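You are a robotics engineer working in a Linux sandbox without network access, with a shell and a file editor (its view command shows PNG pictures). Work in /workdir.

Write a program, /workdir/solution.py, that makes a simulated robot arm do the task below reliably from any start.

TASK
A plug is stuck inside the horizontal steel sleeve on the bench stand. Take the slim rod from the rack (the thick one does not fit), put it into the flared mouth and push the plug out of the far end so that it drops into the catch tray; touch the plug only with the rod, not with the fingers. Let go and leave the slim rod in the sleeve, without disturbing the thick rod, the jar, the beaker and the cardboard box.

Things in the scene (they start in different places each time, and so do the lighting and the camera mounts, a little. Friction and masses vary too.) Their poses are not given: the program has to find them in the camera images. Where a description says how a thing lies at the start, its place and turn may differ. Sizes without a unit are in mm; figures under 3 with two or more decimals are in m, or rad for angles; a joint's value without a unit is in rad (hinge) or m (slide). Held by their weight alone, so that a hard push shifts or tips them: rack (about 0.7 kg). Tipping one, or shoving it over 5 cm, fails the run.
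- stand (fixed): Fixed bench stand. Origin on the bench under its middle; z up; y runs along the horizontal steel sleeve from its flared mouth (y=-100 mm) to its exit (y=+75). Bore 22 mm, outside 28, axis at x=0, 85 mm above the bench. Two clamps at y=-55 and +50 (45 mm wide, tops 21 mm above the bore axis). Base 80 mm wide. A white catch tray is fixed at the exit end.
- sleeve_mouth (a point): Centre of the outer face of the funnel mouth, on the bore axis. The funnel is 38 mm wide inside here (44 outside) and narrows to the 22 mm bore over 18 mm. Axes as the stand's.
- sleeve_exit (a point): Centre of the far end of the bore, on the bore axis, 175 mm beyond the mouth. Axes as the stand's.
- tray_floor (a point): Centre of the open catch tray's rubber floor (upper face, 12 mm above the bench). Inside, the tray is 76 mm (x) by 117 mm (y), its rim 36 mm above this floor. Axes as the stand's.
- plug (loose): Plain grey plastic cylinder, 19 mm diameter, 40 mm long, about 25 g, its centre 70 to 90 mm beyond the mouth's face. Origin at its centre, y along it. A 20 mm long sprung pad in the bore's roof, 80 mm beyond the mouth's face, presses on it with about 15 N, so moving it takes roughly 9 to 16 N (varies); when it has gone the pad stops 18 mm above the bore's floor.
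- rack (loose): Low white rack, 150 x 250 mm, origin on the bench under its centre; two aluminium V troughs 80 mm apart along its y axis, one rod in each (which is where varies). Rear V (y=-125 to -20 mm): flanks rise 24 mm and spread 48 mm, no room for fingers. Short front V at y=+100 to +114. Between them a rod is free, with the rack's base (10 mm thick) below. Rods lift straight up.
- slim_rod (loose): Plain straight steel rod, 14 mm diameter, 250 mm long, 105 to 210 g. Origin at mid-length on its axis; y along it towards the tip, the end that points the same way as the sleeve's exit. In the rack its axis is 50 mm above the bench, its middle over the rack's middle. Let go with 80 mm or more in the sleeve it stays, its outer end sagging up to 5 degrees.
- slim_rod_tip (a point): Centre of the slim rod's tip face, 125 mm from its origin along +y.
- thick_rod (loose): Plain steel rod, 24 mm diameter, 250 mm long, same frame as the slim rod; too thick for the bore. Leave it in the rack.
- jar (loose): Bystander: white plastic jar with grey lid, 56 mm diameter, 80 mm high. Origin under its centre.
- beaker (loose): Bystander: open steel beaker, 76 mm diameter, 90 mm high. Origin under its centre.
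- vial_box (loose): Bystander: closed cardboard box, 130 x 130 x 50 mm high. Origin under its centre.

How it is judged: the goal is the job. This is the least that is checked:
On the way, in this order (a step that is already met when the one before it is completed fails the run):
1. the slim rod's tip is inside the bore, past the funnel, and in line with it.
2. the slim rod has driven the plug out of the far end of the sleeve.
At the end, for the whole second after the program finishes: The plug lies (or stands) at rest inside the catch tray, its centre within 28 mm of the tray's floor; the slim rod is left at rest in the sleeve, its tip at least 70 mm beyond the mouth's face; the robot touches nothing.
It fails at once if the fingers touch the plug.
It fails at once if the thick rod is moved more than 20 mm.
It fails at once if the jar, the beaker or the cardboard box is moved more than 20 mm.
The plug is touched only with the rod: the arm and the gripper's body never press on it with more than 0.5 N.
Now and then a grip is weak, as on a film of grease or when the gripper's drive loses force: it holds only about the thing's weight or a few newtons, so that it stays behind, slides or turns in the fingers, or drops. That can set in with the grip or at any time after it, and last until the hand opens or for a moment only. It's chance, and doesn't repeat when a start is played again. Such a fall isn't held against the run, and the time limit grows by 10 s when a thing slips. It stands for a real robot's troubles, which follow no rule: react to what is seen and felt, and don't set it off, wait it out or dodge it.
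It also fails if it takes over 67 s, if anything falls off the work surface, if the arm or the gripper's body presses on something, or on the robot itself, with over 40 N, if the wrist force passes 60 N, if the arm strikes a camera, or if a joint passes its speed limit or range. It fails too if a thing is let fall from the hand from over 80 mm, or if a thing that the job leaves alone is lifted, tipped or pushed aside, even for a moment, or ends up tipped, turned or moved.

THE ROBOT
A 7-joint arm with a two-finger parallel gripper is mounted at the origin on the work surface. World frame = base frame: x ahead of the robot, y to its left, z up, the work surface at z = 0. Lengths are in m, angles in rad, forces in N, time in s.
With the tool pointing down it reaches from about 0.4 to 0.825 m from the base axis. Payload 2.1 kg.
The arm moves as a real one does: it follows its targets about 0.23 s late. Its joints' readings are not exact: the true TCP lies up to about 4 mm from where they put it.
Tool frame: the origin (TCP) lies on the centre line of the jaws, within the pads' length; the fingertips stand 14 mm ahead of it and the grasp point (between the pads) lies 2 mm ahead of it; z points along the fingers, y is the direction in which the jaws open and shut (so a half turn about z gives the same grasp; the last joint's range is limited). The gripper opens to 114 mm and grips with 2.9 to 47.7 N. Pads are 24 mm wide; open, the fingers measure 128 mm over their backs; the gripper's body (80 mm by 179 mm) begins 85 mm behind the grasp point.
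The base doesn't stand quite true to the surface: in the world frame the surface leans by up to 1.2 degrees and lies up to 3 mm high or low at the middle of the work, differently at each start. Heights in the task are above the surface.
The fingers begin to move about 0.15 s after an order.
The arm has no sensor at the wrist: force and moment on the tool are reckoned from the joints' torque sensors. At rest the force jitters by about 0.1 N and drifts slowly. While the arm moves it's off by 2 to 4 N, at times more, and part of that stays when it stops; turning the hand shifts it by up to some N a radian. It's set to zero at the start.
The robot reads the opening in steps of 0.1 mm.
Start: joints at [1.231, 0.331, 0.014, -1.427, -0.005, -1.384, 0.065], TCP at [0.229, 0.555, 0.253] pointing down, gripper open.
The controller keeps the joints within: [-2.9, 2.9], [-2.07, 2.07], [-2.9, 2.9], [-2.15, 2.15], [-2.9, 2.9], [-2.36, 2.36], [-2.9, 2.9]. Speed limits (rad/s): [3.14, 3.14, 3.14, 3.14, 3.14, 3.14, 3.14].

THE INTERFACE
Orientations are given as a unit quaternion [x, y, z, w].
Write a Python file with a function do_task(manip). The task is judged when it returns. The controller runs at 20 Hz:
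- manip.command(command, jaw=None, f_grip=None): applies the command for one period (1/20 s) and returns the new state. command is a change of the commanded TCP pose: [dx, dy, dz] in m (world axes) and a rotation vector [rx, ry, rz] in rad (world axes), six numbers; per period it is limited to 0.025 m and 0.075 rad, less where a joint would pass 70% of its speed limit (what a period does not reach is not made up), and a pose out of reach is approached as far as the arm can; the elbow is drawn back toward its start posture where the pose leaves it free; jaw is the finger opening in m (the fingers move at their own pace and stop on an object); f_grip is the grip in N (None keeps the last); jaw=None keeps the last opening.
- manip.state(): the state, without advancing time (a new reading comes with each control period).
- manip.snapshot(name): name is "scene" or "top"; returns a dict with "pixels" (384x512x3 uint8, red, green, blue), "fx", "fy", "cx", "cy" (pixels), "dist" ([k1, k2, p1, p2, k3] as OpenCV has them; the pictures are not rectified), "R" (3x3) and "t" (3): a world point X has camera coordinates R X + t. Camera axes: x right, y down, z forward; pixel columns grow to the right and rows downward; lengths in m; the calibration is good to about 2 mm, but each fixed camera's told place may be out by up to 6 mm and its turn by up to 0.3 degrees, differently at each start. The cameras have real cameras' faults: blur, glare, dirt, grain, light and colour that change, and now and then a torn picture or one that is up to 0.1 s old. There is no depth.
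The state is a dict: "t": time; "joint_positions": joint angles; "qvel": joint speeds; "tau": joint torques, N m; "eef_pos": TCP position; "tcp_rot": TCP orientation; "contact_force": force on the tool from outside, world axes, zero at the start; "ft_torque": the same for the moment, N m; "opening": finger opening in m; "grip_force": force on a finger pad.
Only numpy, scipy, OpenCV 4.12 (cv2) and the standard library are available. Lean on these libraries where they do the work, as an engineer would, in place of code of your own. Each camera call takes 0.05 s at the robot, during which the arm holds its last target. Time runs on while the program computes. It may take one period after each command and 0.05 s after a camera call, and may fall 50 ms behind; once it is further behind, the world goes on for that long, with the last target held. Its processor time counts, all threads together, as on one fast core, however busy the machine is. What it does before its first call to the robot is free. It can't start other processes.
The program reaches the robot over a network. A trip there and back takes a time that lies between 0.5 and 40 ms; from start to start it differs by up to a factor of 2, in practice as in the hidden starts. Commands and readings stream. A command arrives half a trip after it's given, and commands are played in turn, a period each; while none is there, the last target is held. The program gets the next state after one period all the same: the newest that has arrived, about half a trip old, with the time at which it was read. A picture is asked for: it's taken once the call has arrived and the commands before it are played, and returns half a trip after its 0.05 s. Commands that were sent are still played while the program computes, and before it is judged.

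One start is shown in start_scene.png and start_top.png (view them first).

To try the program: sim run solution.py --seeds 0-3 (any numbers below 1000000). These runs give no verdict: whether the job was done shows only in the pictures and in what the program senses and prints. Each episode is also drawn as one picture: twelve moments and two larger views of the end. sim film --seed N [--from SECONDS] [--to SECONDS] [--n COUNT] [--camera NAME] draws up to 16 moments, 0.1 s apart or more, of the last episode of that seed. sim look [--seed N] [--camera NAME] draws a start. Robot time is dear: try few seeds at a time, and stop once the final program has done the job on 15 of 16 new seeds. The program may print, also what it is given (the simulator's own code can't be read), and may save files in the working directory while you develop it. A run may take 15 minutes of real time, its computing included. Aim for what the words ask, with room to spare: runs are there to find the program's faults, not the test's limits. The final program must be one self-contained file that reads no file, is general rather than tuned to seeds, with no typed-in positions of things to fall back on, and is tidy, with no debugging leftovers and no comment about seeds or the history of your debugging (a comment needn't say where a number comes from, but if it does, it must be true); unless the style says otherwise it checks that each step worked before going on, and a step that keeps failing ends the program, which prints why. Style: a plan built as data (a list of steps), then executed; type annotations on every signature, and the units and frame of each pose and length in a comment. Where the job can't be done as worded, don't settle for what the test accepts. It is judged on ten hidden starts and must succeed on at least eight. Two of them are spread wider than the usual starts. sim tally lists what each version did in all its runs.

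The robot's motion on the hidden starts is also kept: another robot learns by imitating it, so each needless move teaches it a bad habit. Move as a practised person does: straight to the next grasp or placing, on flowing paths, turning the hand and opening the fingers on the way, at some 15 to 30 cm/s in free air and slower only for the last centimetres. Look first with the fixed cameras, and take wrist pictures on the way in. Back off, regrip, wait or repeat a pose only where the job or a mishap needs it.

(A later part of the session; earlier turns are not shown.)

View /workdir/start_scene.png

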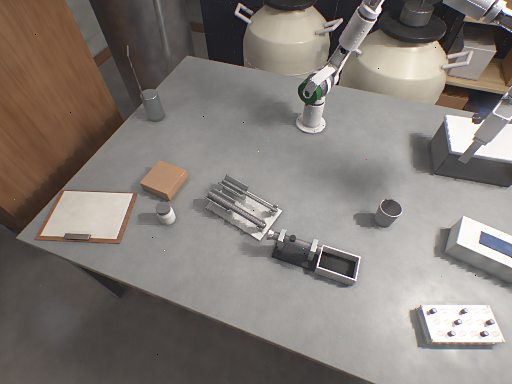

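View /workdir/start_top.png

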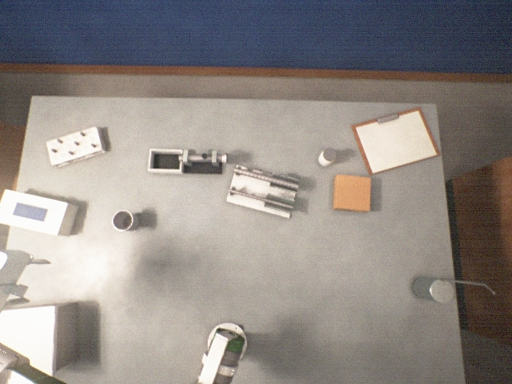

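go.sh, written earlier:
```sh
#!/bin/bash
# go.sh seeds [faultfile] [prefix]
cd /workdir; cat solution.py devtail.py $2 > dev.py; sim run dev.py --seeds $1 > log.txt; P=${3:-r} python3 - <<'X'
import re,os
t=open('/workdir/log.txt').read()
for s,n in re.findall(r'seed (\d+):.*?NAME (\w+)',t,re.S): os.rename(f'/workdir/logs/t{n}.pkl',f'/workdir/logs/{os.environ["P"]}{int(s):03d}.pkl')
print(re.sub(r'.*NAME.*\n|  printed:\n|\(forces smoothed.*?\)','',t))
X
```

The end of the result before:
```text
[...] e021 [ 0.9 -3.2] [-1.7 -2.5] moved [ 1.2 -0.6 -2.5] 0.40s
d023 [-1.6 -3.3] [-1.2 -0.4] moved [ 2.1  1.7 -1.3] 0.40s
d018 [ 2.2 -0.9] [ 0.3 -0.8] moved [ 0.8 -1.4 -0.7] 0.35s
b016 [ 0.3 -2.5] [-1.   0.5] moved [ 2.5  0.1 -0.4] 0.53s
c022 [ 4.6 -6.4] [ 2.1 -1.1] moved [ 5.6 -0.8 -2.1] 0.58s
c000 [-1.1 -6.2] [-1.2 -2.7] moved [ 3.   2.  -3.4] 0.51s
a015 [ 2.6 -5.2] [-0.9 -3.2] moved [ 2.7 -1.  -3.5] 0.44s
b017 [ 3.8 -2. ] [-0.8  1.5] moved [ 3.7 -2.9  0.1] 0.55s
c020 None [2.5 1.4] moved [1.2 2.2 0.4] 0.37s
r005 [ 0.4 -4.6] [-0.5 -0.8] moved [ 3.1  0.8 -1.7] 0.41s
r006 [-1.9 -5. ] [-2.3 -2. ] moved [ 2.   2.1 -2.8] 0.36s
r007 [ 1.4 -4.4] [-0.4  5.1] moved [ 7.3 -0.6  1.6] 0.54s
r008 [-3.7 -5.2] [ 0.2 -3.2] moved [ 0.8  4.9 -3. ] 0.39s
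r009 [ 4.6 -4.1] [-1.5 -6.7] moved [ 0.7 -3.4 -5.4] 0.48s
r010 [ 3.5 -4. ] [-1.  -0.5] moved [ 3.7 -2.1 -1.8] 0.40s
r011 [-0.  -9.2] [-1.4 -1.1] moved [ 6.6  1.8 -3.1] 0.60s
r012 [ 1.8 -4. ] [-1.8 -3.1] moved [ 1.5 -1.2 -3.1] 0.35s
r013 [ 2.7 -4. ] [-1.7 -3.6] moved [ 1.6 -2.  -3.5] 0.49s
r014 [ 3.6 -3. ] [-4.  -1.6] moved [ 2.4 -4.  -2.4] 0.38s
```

```bash
cd /workdir && wc -l solution.py && sed -n 1,520p solution.py
```

```bash
cd /workdir && sed -n 520,1100p solution.py
```

```bash
cd /workdir && cat go.sh devtail.py f_drop.py f_weak.py tr.py rp.py vcal2.py ed.py; ls logs; sim tally
```

```text
1243 solution.py
"""Push the plug out of the sleeve with the slim rod, and leave the rod in the sleeve.

The rack lets the fingers take the rod only near its middle, which is too near the tip to
reach the far end of the sleeve. So the rod is pushed in until it can stay by itself, taken
again near its tail, and pushed through.

Units: m, rad, N and s; a length is in mm only where it says so or is multiplied by MM.
A pose is a 4x4 matrix, in the world frame unless another is named. The stand, rack and rod
frames are the task's. The hand frame has its origin at the TCP, x along the jaws' travel,
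y along a held rod and z up the fingers, so that all four frames are alike when upright.
"""
from __future__ import annotations

from collections import Counter
from dataclasses import dataclass, field
from enum import Enum, auto
from typing import Any, Callable, Sequence

import cv2
import numpy as np
from scipy import fft, linalg, optimize, sparse
from scipy.spatial.transform import Rotation, Slerp

Array = np.ndarray
cv2.setNumThreads(1)

MM = 1e-3
DEG = np.pi / 180
UP = np.array([0.0, 0.0, 1.0])

# Robot.
PERIOD = 0.05                                   # s
START_TCP = (0.229, 0.555, 0.253)               # m, world: the controller's first target
TOOL_TO_HAND = Rotation.from_matrix([[0, 1, 0], [1, 0, 0], [0, 0, -1]])
FINGERTIP = 14 * MM                             # below the TCP
FINGER_HALF_WIDTH = 13 * MM                     # along hand y
FINGER_THICKNESS = 7 * MM                       # along hand x
WRIST_HEIGHT = 0.33                             # m above the TCP, roughly
WRIST_REACH = (0.42, 0.80)                      # m from the base axis, with some to spare
GRIP_FORCE = 45.0                               # N
CAMERAS, TOP, SCENE = ("top", "scene"), 0, 1

# Rod and rack.
ROD_LENGTH = 250 * MM
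ROD_RADIUS = 7 * MM
TROUGH_X, TROUGH_Z = 40 * MM, 50 * MM           # the slim rod's axis, rack frame (x either sign)

# Sleeve. A depth is the distance of the rod's tip beyond the mouth's face.
MOUTH_Y, BORE_Z = -100 * MM, 85 * MM            # stand frame
THROAT = 18 * MM                                # depth at which the funnel meets the bore
PLAY = 4 * MM                                   # radial room of the rod in the bore
NEAREST_PLUG = 50 * MM                          # depth before which the bore is empty
PAD_START, PAD_END = 70 * MM, 90 * MM           # depths between which the pad lies

# How the job is done.
AIM_DEPTH = -20 * MM                            # where the rod is lined up
SEAT_DEPTH = 85 * MM                            # the rod stays by itself, the plug is still held
STAY_DEPTH = 76 * MM                            # from here on the pad keeps the tip down
FINAL_DEPTH = 176 * MM                          # just past the exit
MIDDLE_GRIP, TAIL_GRIP = 3 * MM, -75 * MM       # the fingers' place along rod y
TCP_OVER_ROD = 5 * MM
FUNNEL_GAP = 8 * MM                             # least room between fingers and funnel
HOVER = 35 * MM                                 # above a grasp
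TRAVEL_HEIGHT = 0.19                            # m, world z of the TCP: clear of all on the bench
WIDE_JAW, NARROW_JAW = 44 * MM, 28 * MM
FREE_SPEED, CARRY_SPEED, NEAR_SPEED = 0.28, 0.22, 0.12      # m/s
PLUG_CONTRAST = 20.0                            # grey levels by which the plug shows in the tray
ROD_SEEN = 0.15                                 # least rating (see RodEvidence) of a rod in full view
TRIES = 4                                       # of any one step

# Attitudes of the rod in the sleeve: pitch (rad), and height (m) above the throat's centre.
Attitude = tuple[float, float]
NOSE_DOWN: Attitude = (-3 * DEG, -0.5 * MM)     # the tip passes under the pad, the tail over the jar
LEVEL: Attitude = (0.0, -2 * MM)                # between the pad and the bore's floor
LAID_DOWN: Attitude = (0.5 * DEG, -3 * MM)      # ready to be let go


class Stage(Enum):
    """How things stand with the slim rod."""

    UNSEEN = auto()     # nothing has been looked at yet
    LOST = auto()       # it's not in the hand, and its place isn't known
    LOOSE = auto()      # it lies at a known place
    GRASPED = auto()
    AT_MOUTH = auto()
    SHALLOW = auto()    # it's in the sleeve, but not deep enough to stay
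    LINED_UP = auto()
    SEATED = auto()     # it's deep enough to stay
    THROUGH = auto()    # it has pushed the plug out
    LEFT = auto()


class Mishap(Exception):
    """A step did not work, and has left things at `stage`."""

    def __init__(self, why: str, stage: Stage) -> None:
        super().__init__(why)
        self.stage = stage


# ---------------------------------------------------------------------------------------------
# Poses


def pose(x: float = 0.0, y: float = 0.0, z: float = 0.0,
         yaw: float = 0.0, pitch: float = 0.0, roll: float = 0.0) -> Array:
    """Pose at (x, y, z) m, turned by yaw about z, pitch about x (+y rises), roll about y."""
    return rigid(Rotation.from_euler("ZXY", [yaw, pitch, roll]), (x, y, z))


def rigid(turn: Rotation, origin: Sequence[float] | Array) -> Array:
    """Pose from a rotation and an origin (m)."""
    frame = np.eye(4)
    frame[:3, :3], frame[:3, 3] = turn.as_matrix(), origin
    return frame


def turn_of(frame: Array) -> Rotation:
    return Rotation.from_matrix(frame[:3, :3])


def yaw_of(frame: Array) -> float:
    """Heading (rad) of the frame's y axis, from world +y."""
    return float(np.arctan2(-frame[0, 1], frame[1, 1]))


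def place(frame: Array, points: Array | Sequence[Any]) -> Array:
    """Points (..., 3; m) given in `frame`, expressed in its parent frame."""
    return np.asarray(points) @ frame[:3, :3].T + frame[:3, 3]


def raised(frame: Array, height: float) -> Array:
    """The pose moved up by `height` (m) along world z."""
    return pose(z=height) @ frame


def in_sleeve(depth: float, attitude: Attitude) -> Array:
    """Pose in the stand frame of a rod whose tip is `depth` m deep."""
    pitch, rise = attitude
    return pose(0, MOUTH_Y + THROAT, BORE_Z + rise, pitch=pitch) @ pose(y=depth - THROAT - ROD_LENGTH / 2)


def sag_at(depth: float) -> float:
    """Pitch (rad) of a rod let go at `depth` (m): its tip rises to the pad or the bore's roof."""
    if depth < PAD_START:
        return float(np.arctan2(2 * PLAY, max(depth, 40 * MM) - THROAT))
    if depth < THROAT + ROD_LENGTH / 2:
        return float(np.arctan2((5 if depth < PAD_END else 4) * MM, min(depth, PAD_END) - THROAT))
    return 0.0


# ---------------------------------------------------------------------------------------------
# Shapes of things. All dimensions in this section are in mm, in the thing's own frame; those
# that the task doesn't give were measured in pictures.


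class Shape:
    """Flat faces (m), in groups of one material each, ordered from low to high for painting."""

    def __init__(self, *materials: list[Array]) -> None:
        items = sorted(((face * MM, m) for m, faces in enumerate(materials) for face in faces),
                       key=lambda item: item[0][:, 2].mean())
        self.faces = [face for face, _ in items]
        self.points = np.concatenate(self.faces)
        self.ends = np.cumsum([0] + [len(face) for face in self.faces])
        self.centres = np.array([face.mean(0) for face in self.faces])
        normals = np.array([face_normal(face) for face in self.faces])
        self.normals = normals / np.linalg.norm(normals, axis=1, keepdims=True)
        self.materials = np.array([m for _, m in items])
        lit_alike = np.c_[self.materials, np.round(self.normals * 8).astype(int)]
        self.groups = np.unique(lit_alike, axis=0, return_inverse=True)[1].ravel()


def face_normal(face: Array) -> Array:
    return np.cross(face[2] - face[0], face[-1] - face[1])


def loft(rings: Sequence[Any] | Array) -> list[Array]:
    """Outward faces of the convex solid through the outlines `rings` (each n x 3)."""
    rings = np.asarray(rings, float)
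    faces = [np.array([a[i - 1], a[i], b[i], b[i - 1]])
             for a, b in zip(rings, rings[1:]) for i in range(len(a))] + [rings[0], rings[-1]]
    inside = rings.mean((0, 1))
    return [f if face_normal(f) @ (f.mean(0) - inside) > 0 else f[::-1] for f in faces]


def prism(profile: Sequence[Any] | Array, y0: float, y1: float) -> list[Array]:
    """An (x, z) outline drawn out along y, in pieces short enough to be evenly lit."""
    cuts = np.linspace(y0, y1, max(1, round((y1 - y0) / 45)) + 1)
    return loft([[(x, y, z) for x, z in profile] for y in cuts])


def box(x0: float, x1: float, y0: float, y1: float, z0: float, z1: float) -> list[Array]:
    return prism([(x0, z0), (x1, z0), (x1, z1), (x0, z1)], y0, y1)


def circle(a: float, b: float, radius: float) -> Array:
    angles = (np.arange(10) + 0.5) * np.pi / 5
    return np.c_[a + radius * np.cos(angles), b + radius * np.sin(angles)]


def post(y: float, radius: float, z0: float, z1: float) -> list[Array]:
    return loft([[(*xy, z) for xy in circle(0, y, radius)] for z in (z0, z1)])


def rounded_bar(length: float, width: float, radius: float, z0: float, z1: float) -> list[Array]:
    """A bar along x with rounded upright edges; `length` and `width` are half sizes."""
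    half = [(25, width), (55, width), (length - radius, width),
            (length - 0.3 * radius, width - 0.3 * radius), (length, width - radius)]
    cuts = [(-x, w) for x, w in half[::-1]] + half
    return loft([[(x, -w, z0), (x, w, z0), (x, w, z1), (x, -w, z1)] for x, w in cuts])


def stand_shape() -> Shape:
    tray = (box(-41.4, -38.2, 76.3, 200.4, 0, 48) + box(38.2, 41.4, 76.3, 200.4, 0, 48)
            + box(-41.4, 41.4, 76.3, 79.5, 0, 48) + box(-41.4, 41.4, 197.2, 200.4, 0, 48))
    clamps = [f for y in (-55, 50) for z0, z1 in ((13, 62), (62, 106))
              for f in box(-22, 22, y - 7.3, y + 7.3, z0, z1)]
    sleeve = [f for y0, y1 in ((-82, -62), (-48, 43), (57, 75))
              for f in prism(circle(0, 85, 14), y0, y1)]
    funnel = loft([[(x, y, z) for x, z in circle(0, 85, r)] for y, r in ((-100, 22), (-82, 14))])
    return Shape(box(-39.4, 39.4, -75.5, 76.3, 0, 13), box(-38.2, 38.2, 79.5, 197.2, 11, 12),
                 tray, clamps, sleeve + funnel, post(-20.5, 9.3, 97, 112))


def rack_shape(side: int, with_slim_rod: bool = True) -> Shape:
    """The rack with its rods; `side` is the sign of the slim rod's x."""
    base = [f for x0, x1 in ((-74, -25), (-25, 25), (25, 74))
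            for f in box(x0, x1, -124.3, 124.3, 0, 10.5)]
    flanks, feet = [], []
    for x in (-40, 40):
        for y0, y1, w, foot in ((-125, -20, 22, 11), (100, 114, 14, 8)):
            feet += box(x - foot, x + foot, y0, y1, 10, 37.5)
            for s in (-1, 1):
                flanks += prism([(x, 40.5), (x + s * w, 40.5 + w),
                                 (x + s * (w + 6), 34.5 + w), (x + s * 6, 34.5)], y0, y1)
    slim = prism(circle(40 * side, 50, 7), -125, 125) if with_slim_rod else []
    return Shape(base, flanks, feet, slim, prism(circle(-40 * side, 57.5, 12), -125, 125))


def hand_shape(opening: float) -> Shape:
    """The gripper with its jaws `opening` mm apart: a white box, and a grey lid inside its rim."""
    lid = [f for f in rounded_bar(85.2, 19.5, 4.2, 183, 183.1) if f[:, 2].min() > 183.05]
    fingers = [f for x in (opening / 2, -opening / 2 - 6) for f in box(x, x + 6, -12.4, 12.4, -14, 102)]
    return Shape(rounded_bar(89, 23.3, 8, 102, 183), lid, post(0, 19.2, 183.2, 204.5),
                 post(0, 23.2, 204.5, 290), box(-14, 14, -56, -23.3, 94, 107), fingers)


def rectangle(x0: float, x1: float, y0: float, y1: float) -> list[tuple[float, ...]]:
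    return [(x0, y0, x1, y0), (x1, y0, x1, y1), (x1, y1, x0, y1), (x0, y1, x0, y0)]


# Level lines (x0, y0, x1, y1) by which a thing is first found, keyed by kind and height.
Sketch = dict[tuple[str, float], list[tuple[float, ...]]]
STAND_SKETCH: Sketch = {
    ("edge", 12): rectangle(-40, 40, -76, 76),
    ("edge", 48): rectangle(-40, 40, 78, 199),
    ("bright", 48): rectangle(-40, 40, 78, 199),
    ("edge", 100): (rectangle(-22, 22, -63, -47) + rectangle(-22, 22, 42, 58)
                    + [(x, -100, x, 75) for x in (-14, 14)]),
}
RACK_SKETCH: Sketch = {
    ("edge", 10): rectangle(-75, 75, -125, 125),
    ("edge", 54): ([(x, -125, x, 125) for x in (-48, -32, 32, 48)]
                   + [(x - 24, y, x + 24, y) for x in (-40, 40) for y in (-125, -20)]),
}


# ---------------------------------------------------------------------------------------------
# Pictures


@dataclass
class View:
    """An undistorted grey picture and the camera that took it."""

    grey: Array
    lens: Array                     # 3x3 camera matrix, pixels
    extrinsic: Array                # pose of the world in the camera frame
    backdrop: Array | None = None   # the start picture, at this picture's brightness

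    @property
    def eye(self) -> Array:
        """The camera's place (m, world)."""
        return linalg.inv(self.extrinsic)[:3, 3]

    def project(self, points: Array) -> Array:
        """Pixels of world points (..., 3; m)."""
        rays = place(self.extrinsic, points) @ self.lens.T
        return rays[..., :2] / rays[..., 2:]

    def level(self, z: float) -> Array:
        """Homography from world (x, y) m on the level plane at height `z` m to pixels."""
        return self.lens @ (self.extrinsic @ pose(z=z))[:3, [0, 1, 3]]


def exposed_like(picture: Array, model: Array) -> Array:
    """`picture` at the brightness of `model`, row by row since flicker comes in bands."""
    gains = np.median((model[:, ::4] + 1) / (picture[:, ::4] + 1), axis=1, keepdims=True)
    return picture * cv2.blur(gains, (1, 5))


class Cameras:
    """The two fixed cameras, with the corrections found for their told poses."""

    def __init__(self, manip: Any) -> None:
        self.manip = manip
        self.corrections = [np.eye(4) for _ in CAMERAS]      # poses, camera frame
        self.backdrops: list[Array] = []

    def look(self, count: int = 1) -> list[View]:
        """One view per camera, each the median of `count` pictures."""
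        rounds = [[self.manip.snapshot(name) for name in CAMERAS] for _ in range(count)]
        views = []
        for i, shots in enumerate(zip(*rounds)):
            told = shots[0]
            greys = [cv2.cvtColor(s["pixels"], cv2.COLOR_RGB2GRAY).astype(np.float32) for s in shots]
            grey = np.median([exposed_like(g, np.mean(greys, 0)) for g in greys], 0)
            lens = np.array([[told["fx"], 0, told["cx"]], [0, told["fy"], told["cy"]], [0, 0, 1]])
            maps = cv2.initUndistortRectifyMap(lens, np.asarray(told["dist"], float), None, lens,
                                               grey.shape[::-1], cv2.CV_32FC1)
            grey = cv2.remap(grey, *maps, cv2.INTER_CUBIC, borderMode=cv2.BORDER_REPLICATE)
            extrinsic = self.corrections[i] @ rigid(Rotation.from_matrix(told["R"]), told["t"])
            backdrop = exposed_like(self.backdrops[i], grey) if self.backdrops else None
            views.append(View(grey, lens, extrinsic, backdrop))
        return views


# ---------------------------------------------------------------------------------------------
# Finding the stand, the rack and the hand


def search_bench(views: list[View], sketch: Sketch, avoid: Array | None = None) -> Array:
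    """Rough (x m, y m, yaw rad; world) of a sketch, away from the world point `avoid` (x, y)."""
    cell, corner, size = 4 * MM, np.array([0.2, -0.64]), (200, 320)     # all the arm can reach
    to_world = np.array([[cell, 0, corner[0]], [0, cell, corner[1]], [0, 0, 1]])

    def features(view: View, kind: str, height: float) -> Array:
        flat = cv2.warpPerspective(view.grey, view.level(height * MM) @ to_world, size,
                                   flags=cv2.INTER_LINEAR | cv2.WARP_INVERSE_MAP,
                                   borderMode=cv2.BORDER_REPLICATE)
        flat = cv2.GaussianBlur(flat, (0, 0), 0.8)
        if kind == "bright":
            return np.tanh((flat - cv2.GaussianBlur(flat, (0, 0), 3)) / 15)
        direction = (cv2.Sobel(flat, -1, 1, 0) + 1j * cv2.Sobel(flat, -1, 0, 1)) ** 2
        power = np.abs(direction)
        return direction / (power + 0.5 * cv2.GaussianBlur(power, (0, 0), 4) + 6 * np.median(power) + 1)

    spectra = {key: fft.fft2(sum(features(view, *key) for view in views)) for key in sketch}
    middle = np.array(size) // 2
    yaws = np.arange(-60, 61, 4) * DEG
    scores = []
    for yaw in yaws:
        spin, total = pose(yaw=yaw)[:2, :2] * MM / cell, 0
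        for key, lines in sketch.items():
            canvas = np.zeros((*size[::-1], 2), np.float32)
            for a, b in np.reshape(lines, (-1, 2, 2)) @ spin.T + middle:
                ink = 1 + 0j if key[0] == "bright" else -np.exp(2j * np.arctan2(*(b - a)[::-1]))
                cv2.line(canvas, np.round(a).astype(int), np.round(b).astype(int), (ink.real, ink.imag))
            total = total + spectra[key] * fft.fft2(canvas.view(np.complex64)[..., 0]).conj()
        scores.append(cv2.GaussianBlur(fft.fftshift(fft.ifft2(total).real), (0, 0), 0.7))
    spots = np.dstack(np.meshgrid(np.arange(size[0]), np.arange(size[1]))) * cell + corner
    allowed = np.linalg.norm(spots, axis=2) < 0.9
    if avoid is not None:
        allowed &= np.linalg.norm(spots - avoid, axis=2) > 0.11
    turn, row, column = np.unravel_index(np.argmax(np.array(scores) * allowed), np.shape(scores))
    return np.r_[spots[row, column], yaws[turn]]


class Overlay:
    """A shape painted over part of a picture, each face as bright as fits the picture best."""

    FINE = 4            # samples per pixel, each way
    MARGIN = 4          # pixels of background taken in
    TILE = 8            # pixels over which the background is taken as even
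    LENS_BLUR = 0.5     # pixels

    def __init__(self, view: View, shape: Shape, frame: Array, blur: float) -> None:
        self.view, self.shape, self.count = view, shape, len(shape.faces)
        pixels = view.project(place(frame, shape.points))
        self.corner = np.maximum(pixels.min(0).astype(int) - self.MARGIN - 2, 0)
        far = np.minimum(pixels.max(0).astype(int) + self.MARGIN + 4, view.grey.shape[::-1])
        self.size = width, height = tuple(int(n) for n in far - self.corner)
        rows, columns = np.mgrid[:height * self.FINE, :width * self.FINE] // (self.TILE * self.FINE)
        self.tiles = (self.count + rows * (columns.max() + 1) + columns).astype(np.int32)
        eye = place(linalg.inv(frame), view.eye)
        self.facing = np.flatnonzero(((eye - shape.centres) * shape.normals).sum(1) > 0).tolist()

        covered = (self.paint(frame)[::self.FINE, ::self.FINE] < self.count).astype(np.uint8)
        disc = cv2.getStructuringElement(cv2.MORPH_ELLIPSE, (2 * self.MARGIN + 1,) * 2)
        kept = np.flatnonzero(cv2.dilate(covered, disc))
        kernel = cv2.getGaussianKernel(2 * int(2.5 * np.hypot(blur, self.LENS_BLUR)) + 1,
                                       np.hypot(blur, self.LENS_BLUR))
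        smears = [sparse.csr_matrix(cv2.filter2D(np.eye(n), -1, kernel)) for n in (height, width)]
        self.smear = sparse.kron(*smears, "csr")[kept]

        def cut(picture: Array) -> Array:
            window = picture[self.corner[1]:far[1], self.corner[0]:far[0]]
            return cv2.GaussianBlur(window, (0, 0), blur).ravel()[kept]

        mean = cut(view.grey).mean()
        self.seen = cut(view.grey) - mean
        self.backdrop = np.zeros(len(kept)) if view.backdrop is None else cut(view.backdrop) - mean
        self.weights = np.ones(len(kept))
        self.labels = np.r_[self.facing, self.count:self.tiles.max() + 1]
        tiles = np.full(len(self.labels) - len(self.facing), -1)
        group, material = (np.r_[ids[self.facing], tiles] for ids in (shape.groups, shape.materials))
        # Faces of one material tend to be equally bright, the more so if they face the same way.
        self.prior = linalg.inv(0.2 * np.eye(len(group)) + 3 * (group[:, None] == group)
                                + 100 * (material[:, None] == material))
        self.misfit = np.inf

    def paint(self, frame: Array) -> Array:
        """The number of the face or background tile that each sample sees."""
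        pixels = self.view.project(place(frame, self.shape.points))
        corners = np.round(((pixels - self.corner + 0.5) * self.FINE - 0.5) * 16).astype(np.int32)
        canvas, ends = self.tiles.copy(), self.shape.ends
        for i in self.facing:
            cv2.fillConvexPoly(canvas, corners[ends[i]:ends[i + 1]], i, cv2.LINE_8, 4)
        return canvas

    def render(self, frame: Array, shades: Array) -> Array:
        """The kept pixels as they would look with the shape at `frame`."""
        labels = self.paint(frame)
        own, bare = (self.smear @ cv2.resize(layer, self.size, interpolation=cv2.INTER_AREA).ravel()
                     for layer in (shades[labels], (labels >= self.count).astype(np.float32)))
        return own + bare * self.backdrop

    def improve(self, frame_of: Callable[[Array], Array], guess: Array, nudges: Array) -> Array:
        """One robust Gauss-Newton step on the pose's parameters, with the shades solved out."""
        width, height = self.size
        labels = self.paint(frame_of(guess)).reshape(height, self.FINE, width, self.FINE)
        labels, area = labels.transpose(0, 2, 1, 3).ravel(), self.FINE ** 2
        cover = sparse.csr_matrix((np.full(len(labels), 1 / area), labels,
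                                   np.arange(0, len(labels) + 1, area)),
                                  shape=(width * height, self.labels[-1] + 1))
        cover.sum_duplicates()
        design = (self.smear @ cover)[:, self.labels]
        weighted = sparse.diags(self.weights) @ design
        factor = linalg.cho_factor((weighted.T @ design).toarray() + self.prior)
        wanted = self.seen - self.backdrop * (design @ (self.labels >= self.count))
        solved = linalg.cho_solve(factor, weighted.T @ wanted)
        residual = wanted - design @ solved
        self.misfit = (self.weights @ residual ** 2 + solved @ self.prior @ solved) / len(residual)

        shades = np.zeros(cover.shape[1], np.float32)
        shades[self.labels] = solved
        slopes = np.array([self.render(frame_of(guess + d), shades) - self.render(frame_of(guess - d), shades)
                           for d in np.diag(nudges)]) / 2
        shared = weighted.T @ slopes.T
        curvature = (slopes * self.weights) @ slopes.T - shared.T @ linalg.cho_solve(factor, shared)
        step = np.linalg.lstsq(curvature, (slopes * self.weights) @ residual, rcond=None)[0]
        self.weights = 1 / (1 + (residual / (3.7 * np.median(np.abs(residual)) + 0.75)) ** 2)
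        return guess + nudges * np.clip(step, -3, 3)


def fit_shape(view: View, shape: Shape, frame_of: Callable[[Array], Array], guess: Array,
              nudges: Array, blurs: Sequence[float]) -> tuple[Array, float]:
    """The pose at which the shape explains the picture best, and the misfit that is left."""
    for blur in blurs:
        overlay = Overlay(view, shape, frame_of(guess), blur)
        for _ in range(4):
            guess = overlay.improve(frame_of, guess, nudges)
    return frame_of(guess), overlay.misfit


def fit_on_bench(views: list[View], shape: Shape, guess: Array) -> tuple[list[Array], float]:
    """Per view, the pose of a thing at z = 0 near `guess` (x m, y m, yaw rad); and the joint misfit."""
    fits = [fit_shape(view, shape, lambda p: pose(p[0], p[1], yaw=p[2]), guess,
                      np.array([1.5 * MM, 1.5 * MM, 0.015]), (1.3, 0.7, 0.4)) for view in views]
    return [frame for frame, _ in fits], float(np.prod([misfit for _, misfit in fits]))


def fit_hand(view: View, hand: Array, opening: float, doubt: float) -> Array | None:
    """The pose, within about `doubt` m of `hand`, at which the view shows the hand, if it shows it well."""
    def shifted(shift: Array) -> Array:
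        return pose(*(shift @ view.extrinsic[:2, :3])) @ hand

    # Search across the line of sight for the body's bright rim and its outline.
    rim = np.array([(x, s * 21.4, 183, 0, s, 0) for x in np.r_[-80:-29:3, 32:81:3] for s in (-1, 1)]
                   + [(s * 87.1, y, 183, s, 0, 0) for y in np.arange(-17, 18, 1.5) for s in (-1, 1)]) * MM
    foot = np.array([(s * 89.4, y, 102) for y in np.arange(-17, 18, 1.0) for s in (-1, 1)]) * MM
    foot = foot[foot[:, 0] * place(linalg.inv(hand), view.eye)[0] > 0]
    outward = np.sign(foot) * (4 * MM, 0, 0)
    steps = np.arange(-doubt, doubt, 0.7 * MM)
    shifts = np.dstack(np.meshgrid(steps, steps)).reshape(-1, 2)
    top = place(hand, rim[:, :3].mean(0))
    offsets = view.project(top + shifts @ view.extrinsic[:2, :3]) - view.project(top)
    grey = cv2.GaussianBlur(view.grey, (0, 0), 0.5)

    def brighter(these: Array, those: Array) -> Array:
        a, b = (cv2.remap(grey, (view.project(place(hand, points)) + offsets[:, None]).astype(np.float32),
                          None, cv2.INTER_LINEAR) for points in (these, those))
        return np.tanh((a - b) / 25).mean(1)

    scores = (sum(brighter(rim[:, :3], rim[:, :3] + s * rim[:, 3:]) for s in (-5, 5))
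              + 0.3 * np.abs(brighter(foot - outward, foot + outward)))
    best = np.argmax(scores - 0.2 * (shifts ** 2).sum(1) / doubt ** 2)
    rough = shifts[best]
    fitted, _ = fit_shape(view, hand_shape(opening / MM), shifted, rough, np.full(2, 1.2 * MM), (0.6,))
    agree = np.linalg.norm(fitted[:3, 3] - shifted(rough)[:3, 3]) < 3.5 * MM
    return fitted if agree and scores[best] > 0.5 else None


@dataclass
class Sighting:
    """Where one camera, by its told pose, shows a thing."""

    camera: int
    view: View
    thing: str      # "stand", "rack" or "hand"
    frame: Array    # the thing's pose


def reconcile(sightings: list[Sighting], hand: Array | None = None) -> tuple[Array, Array, list[Array]]:
    """The likeliest poses of stand and rack, and the cameras' corrections (camera frame).

    The cameras' errors and the bench's height and lean are solved for too. Sightings of the
    hand, whose pose by the joints is `hand`, tie all of it to the frame the arm moves in.
    """
```

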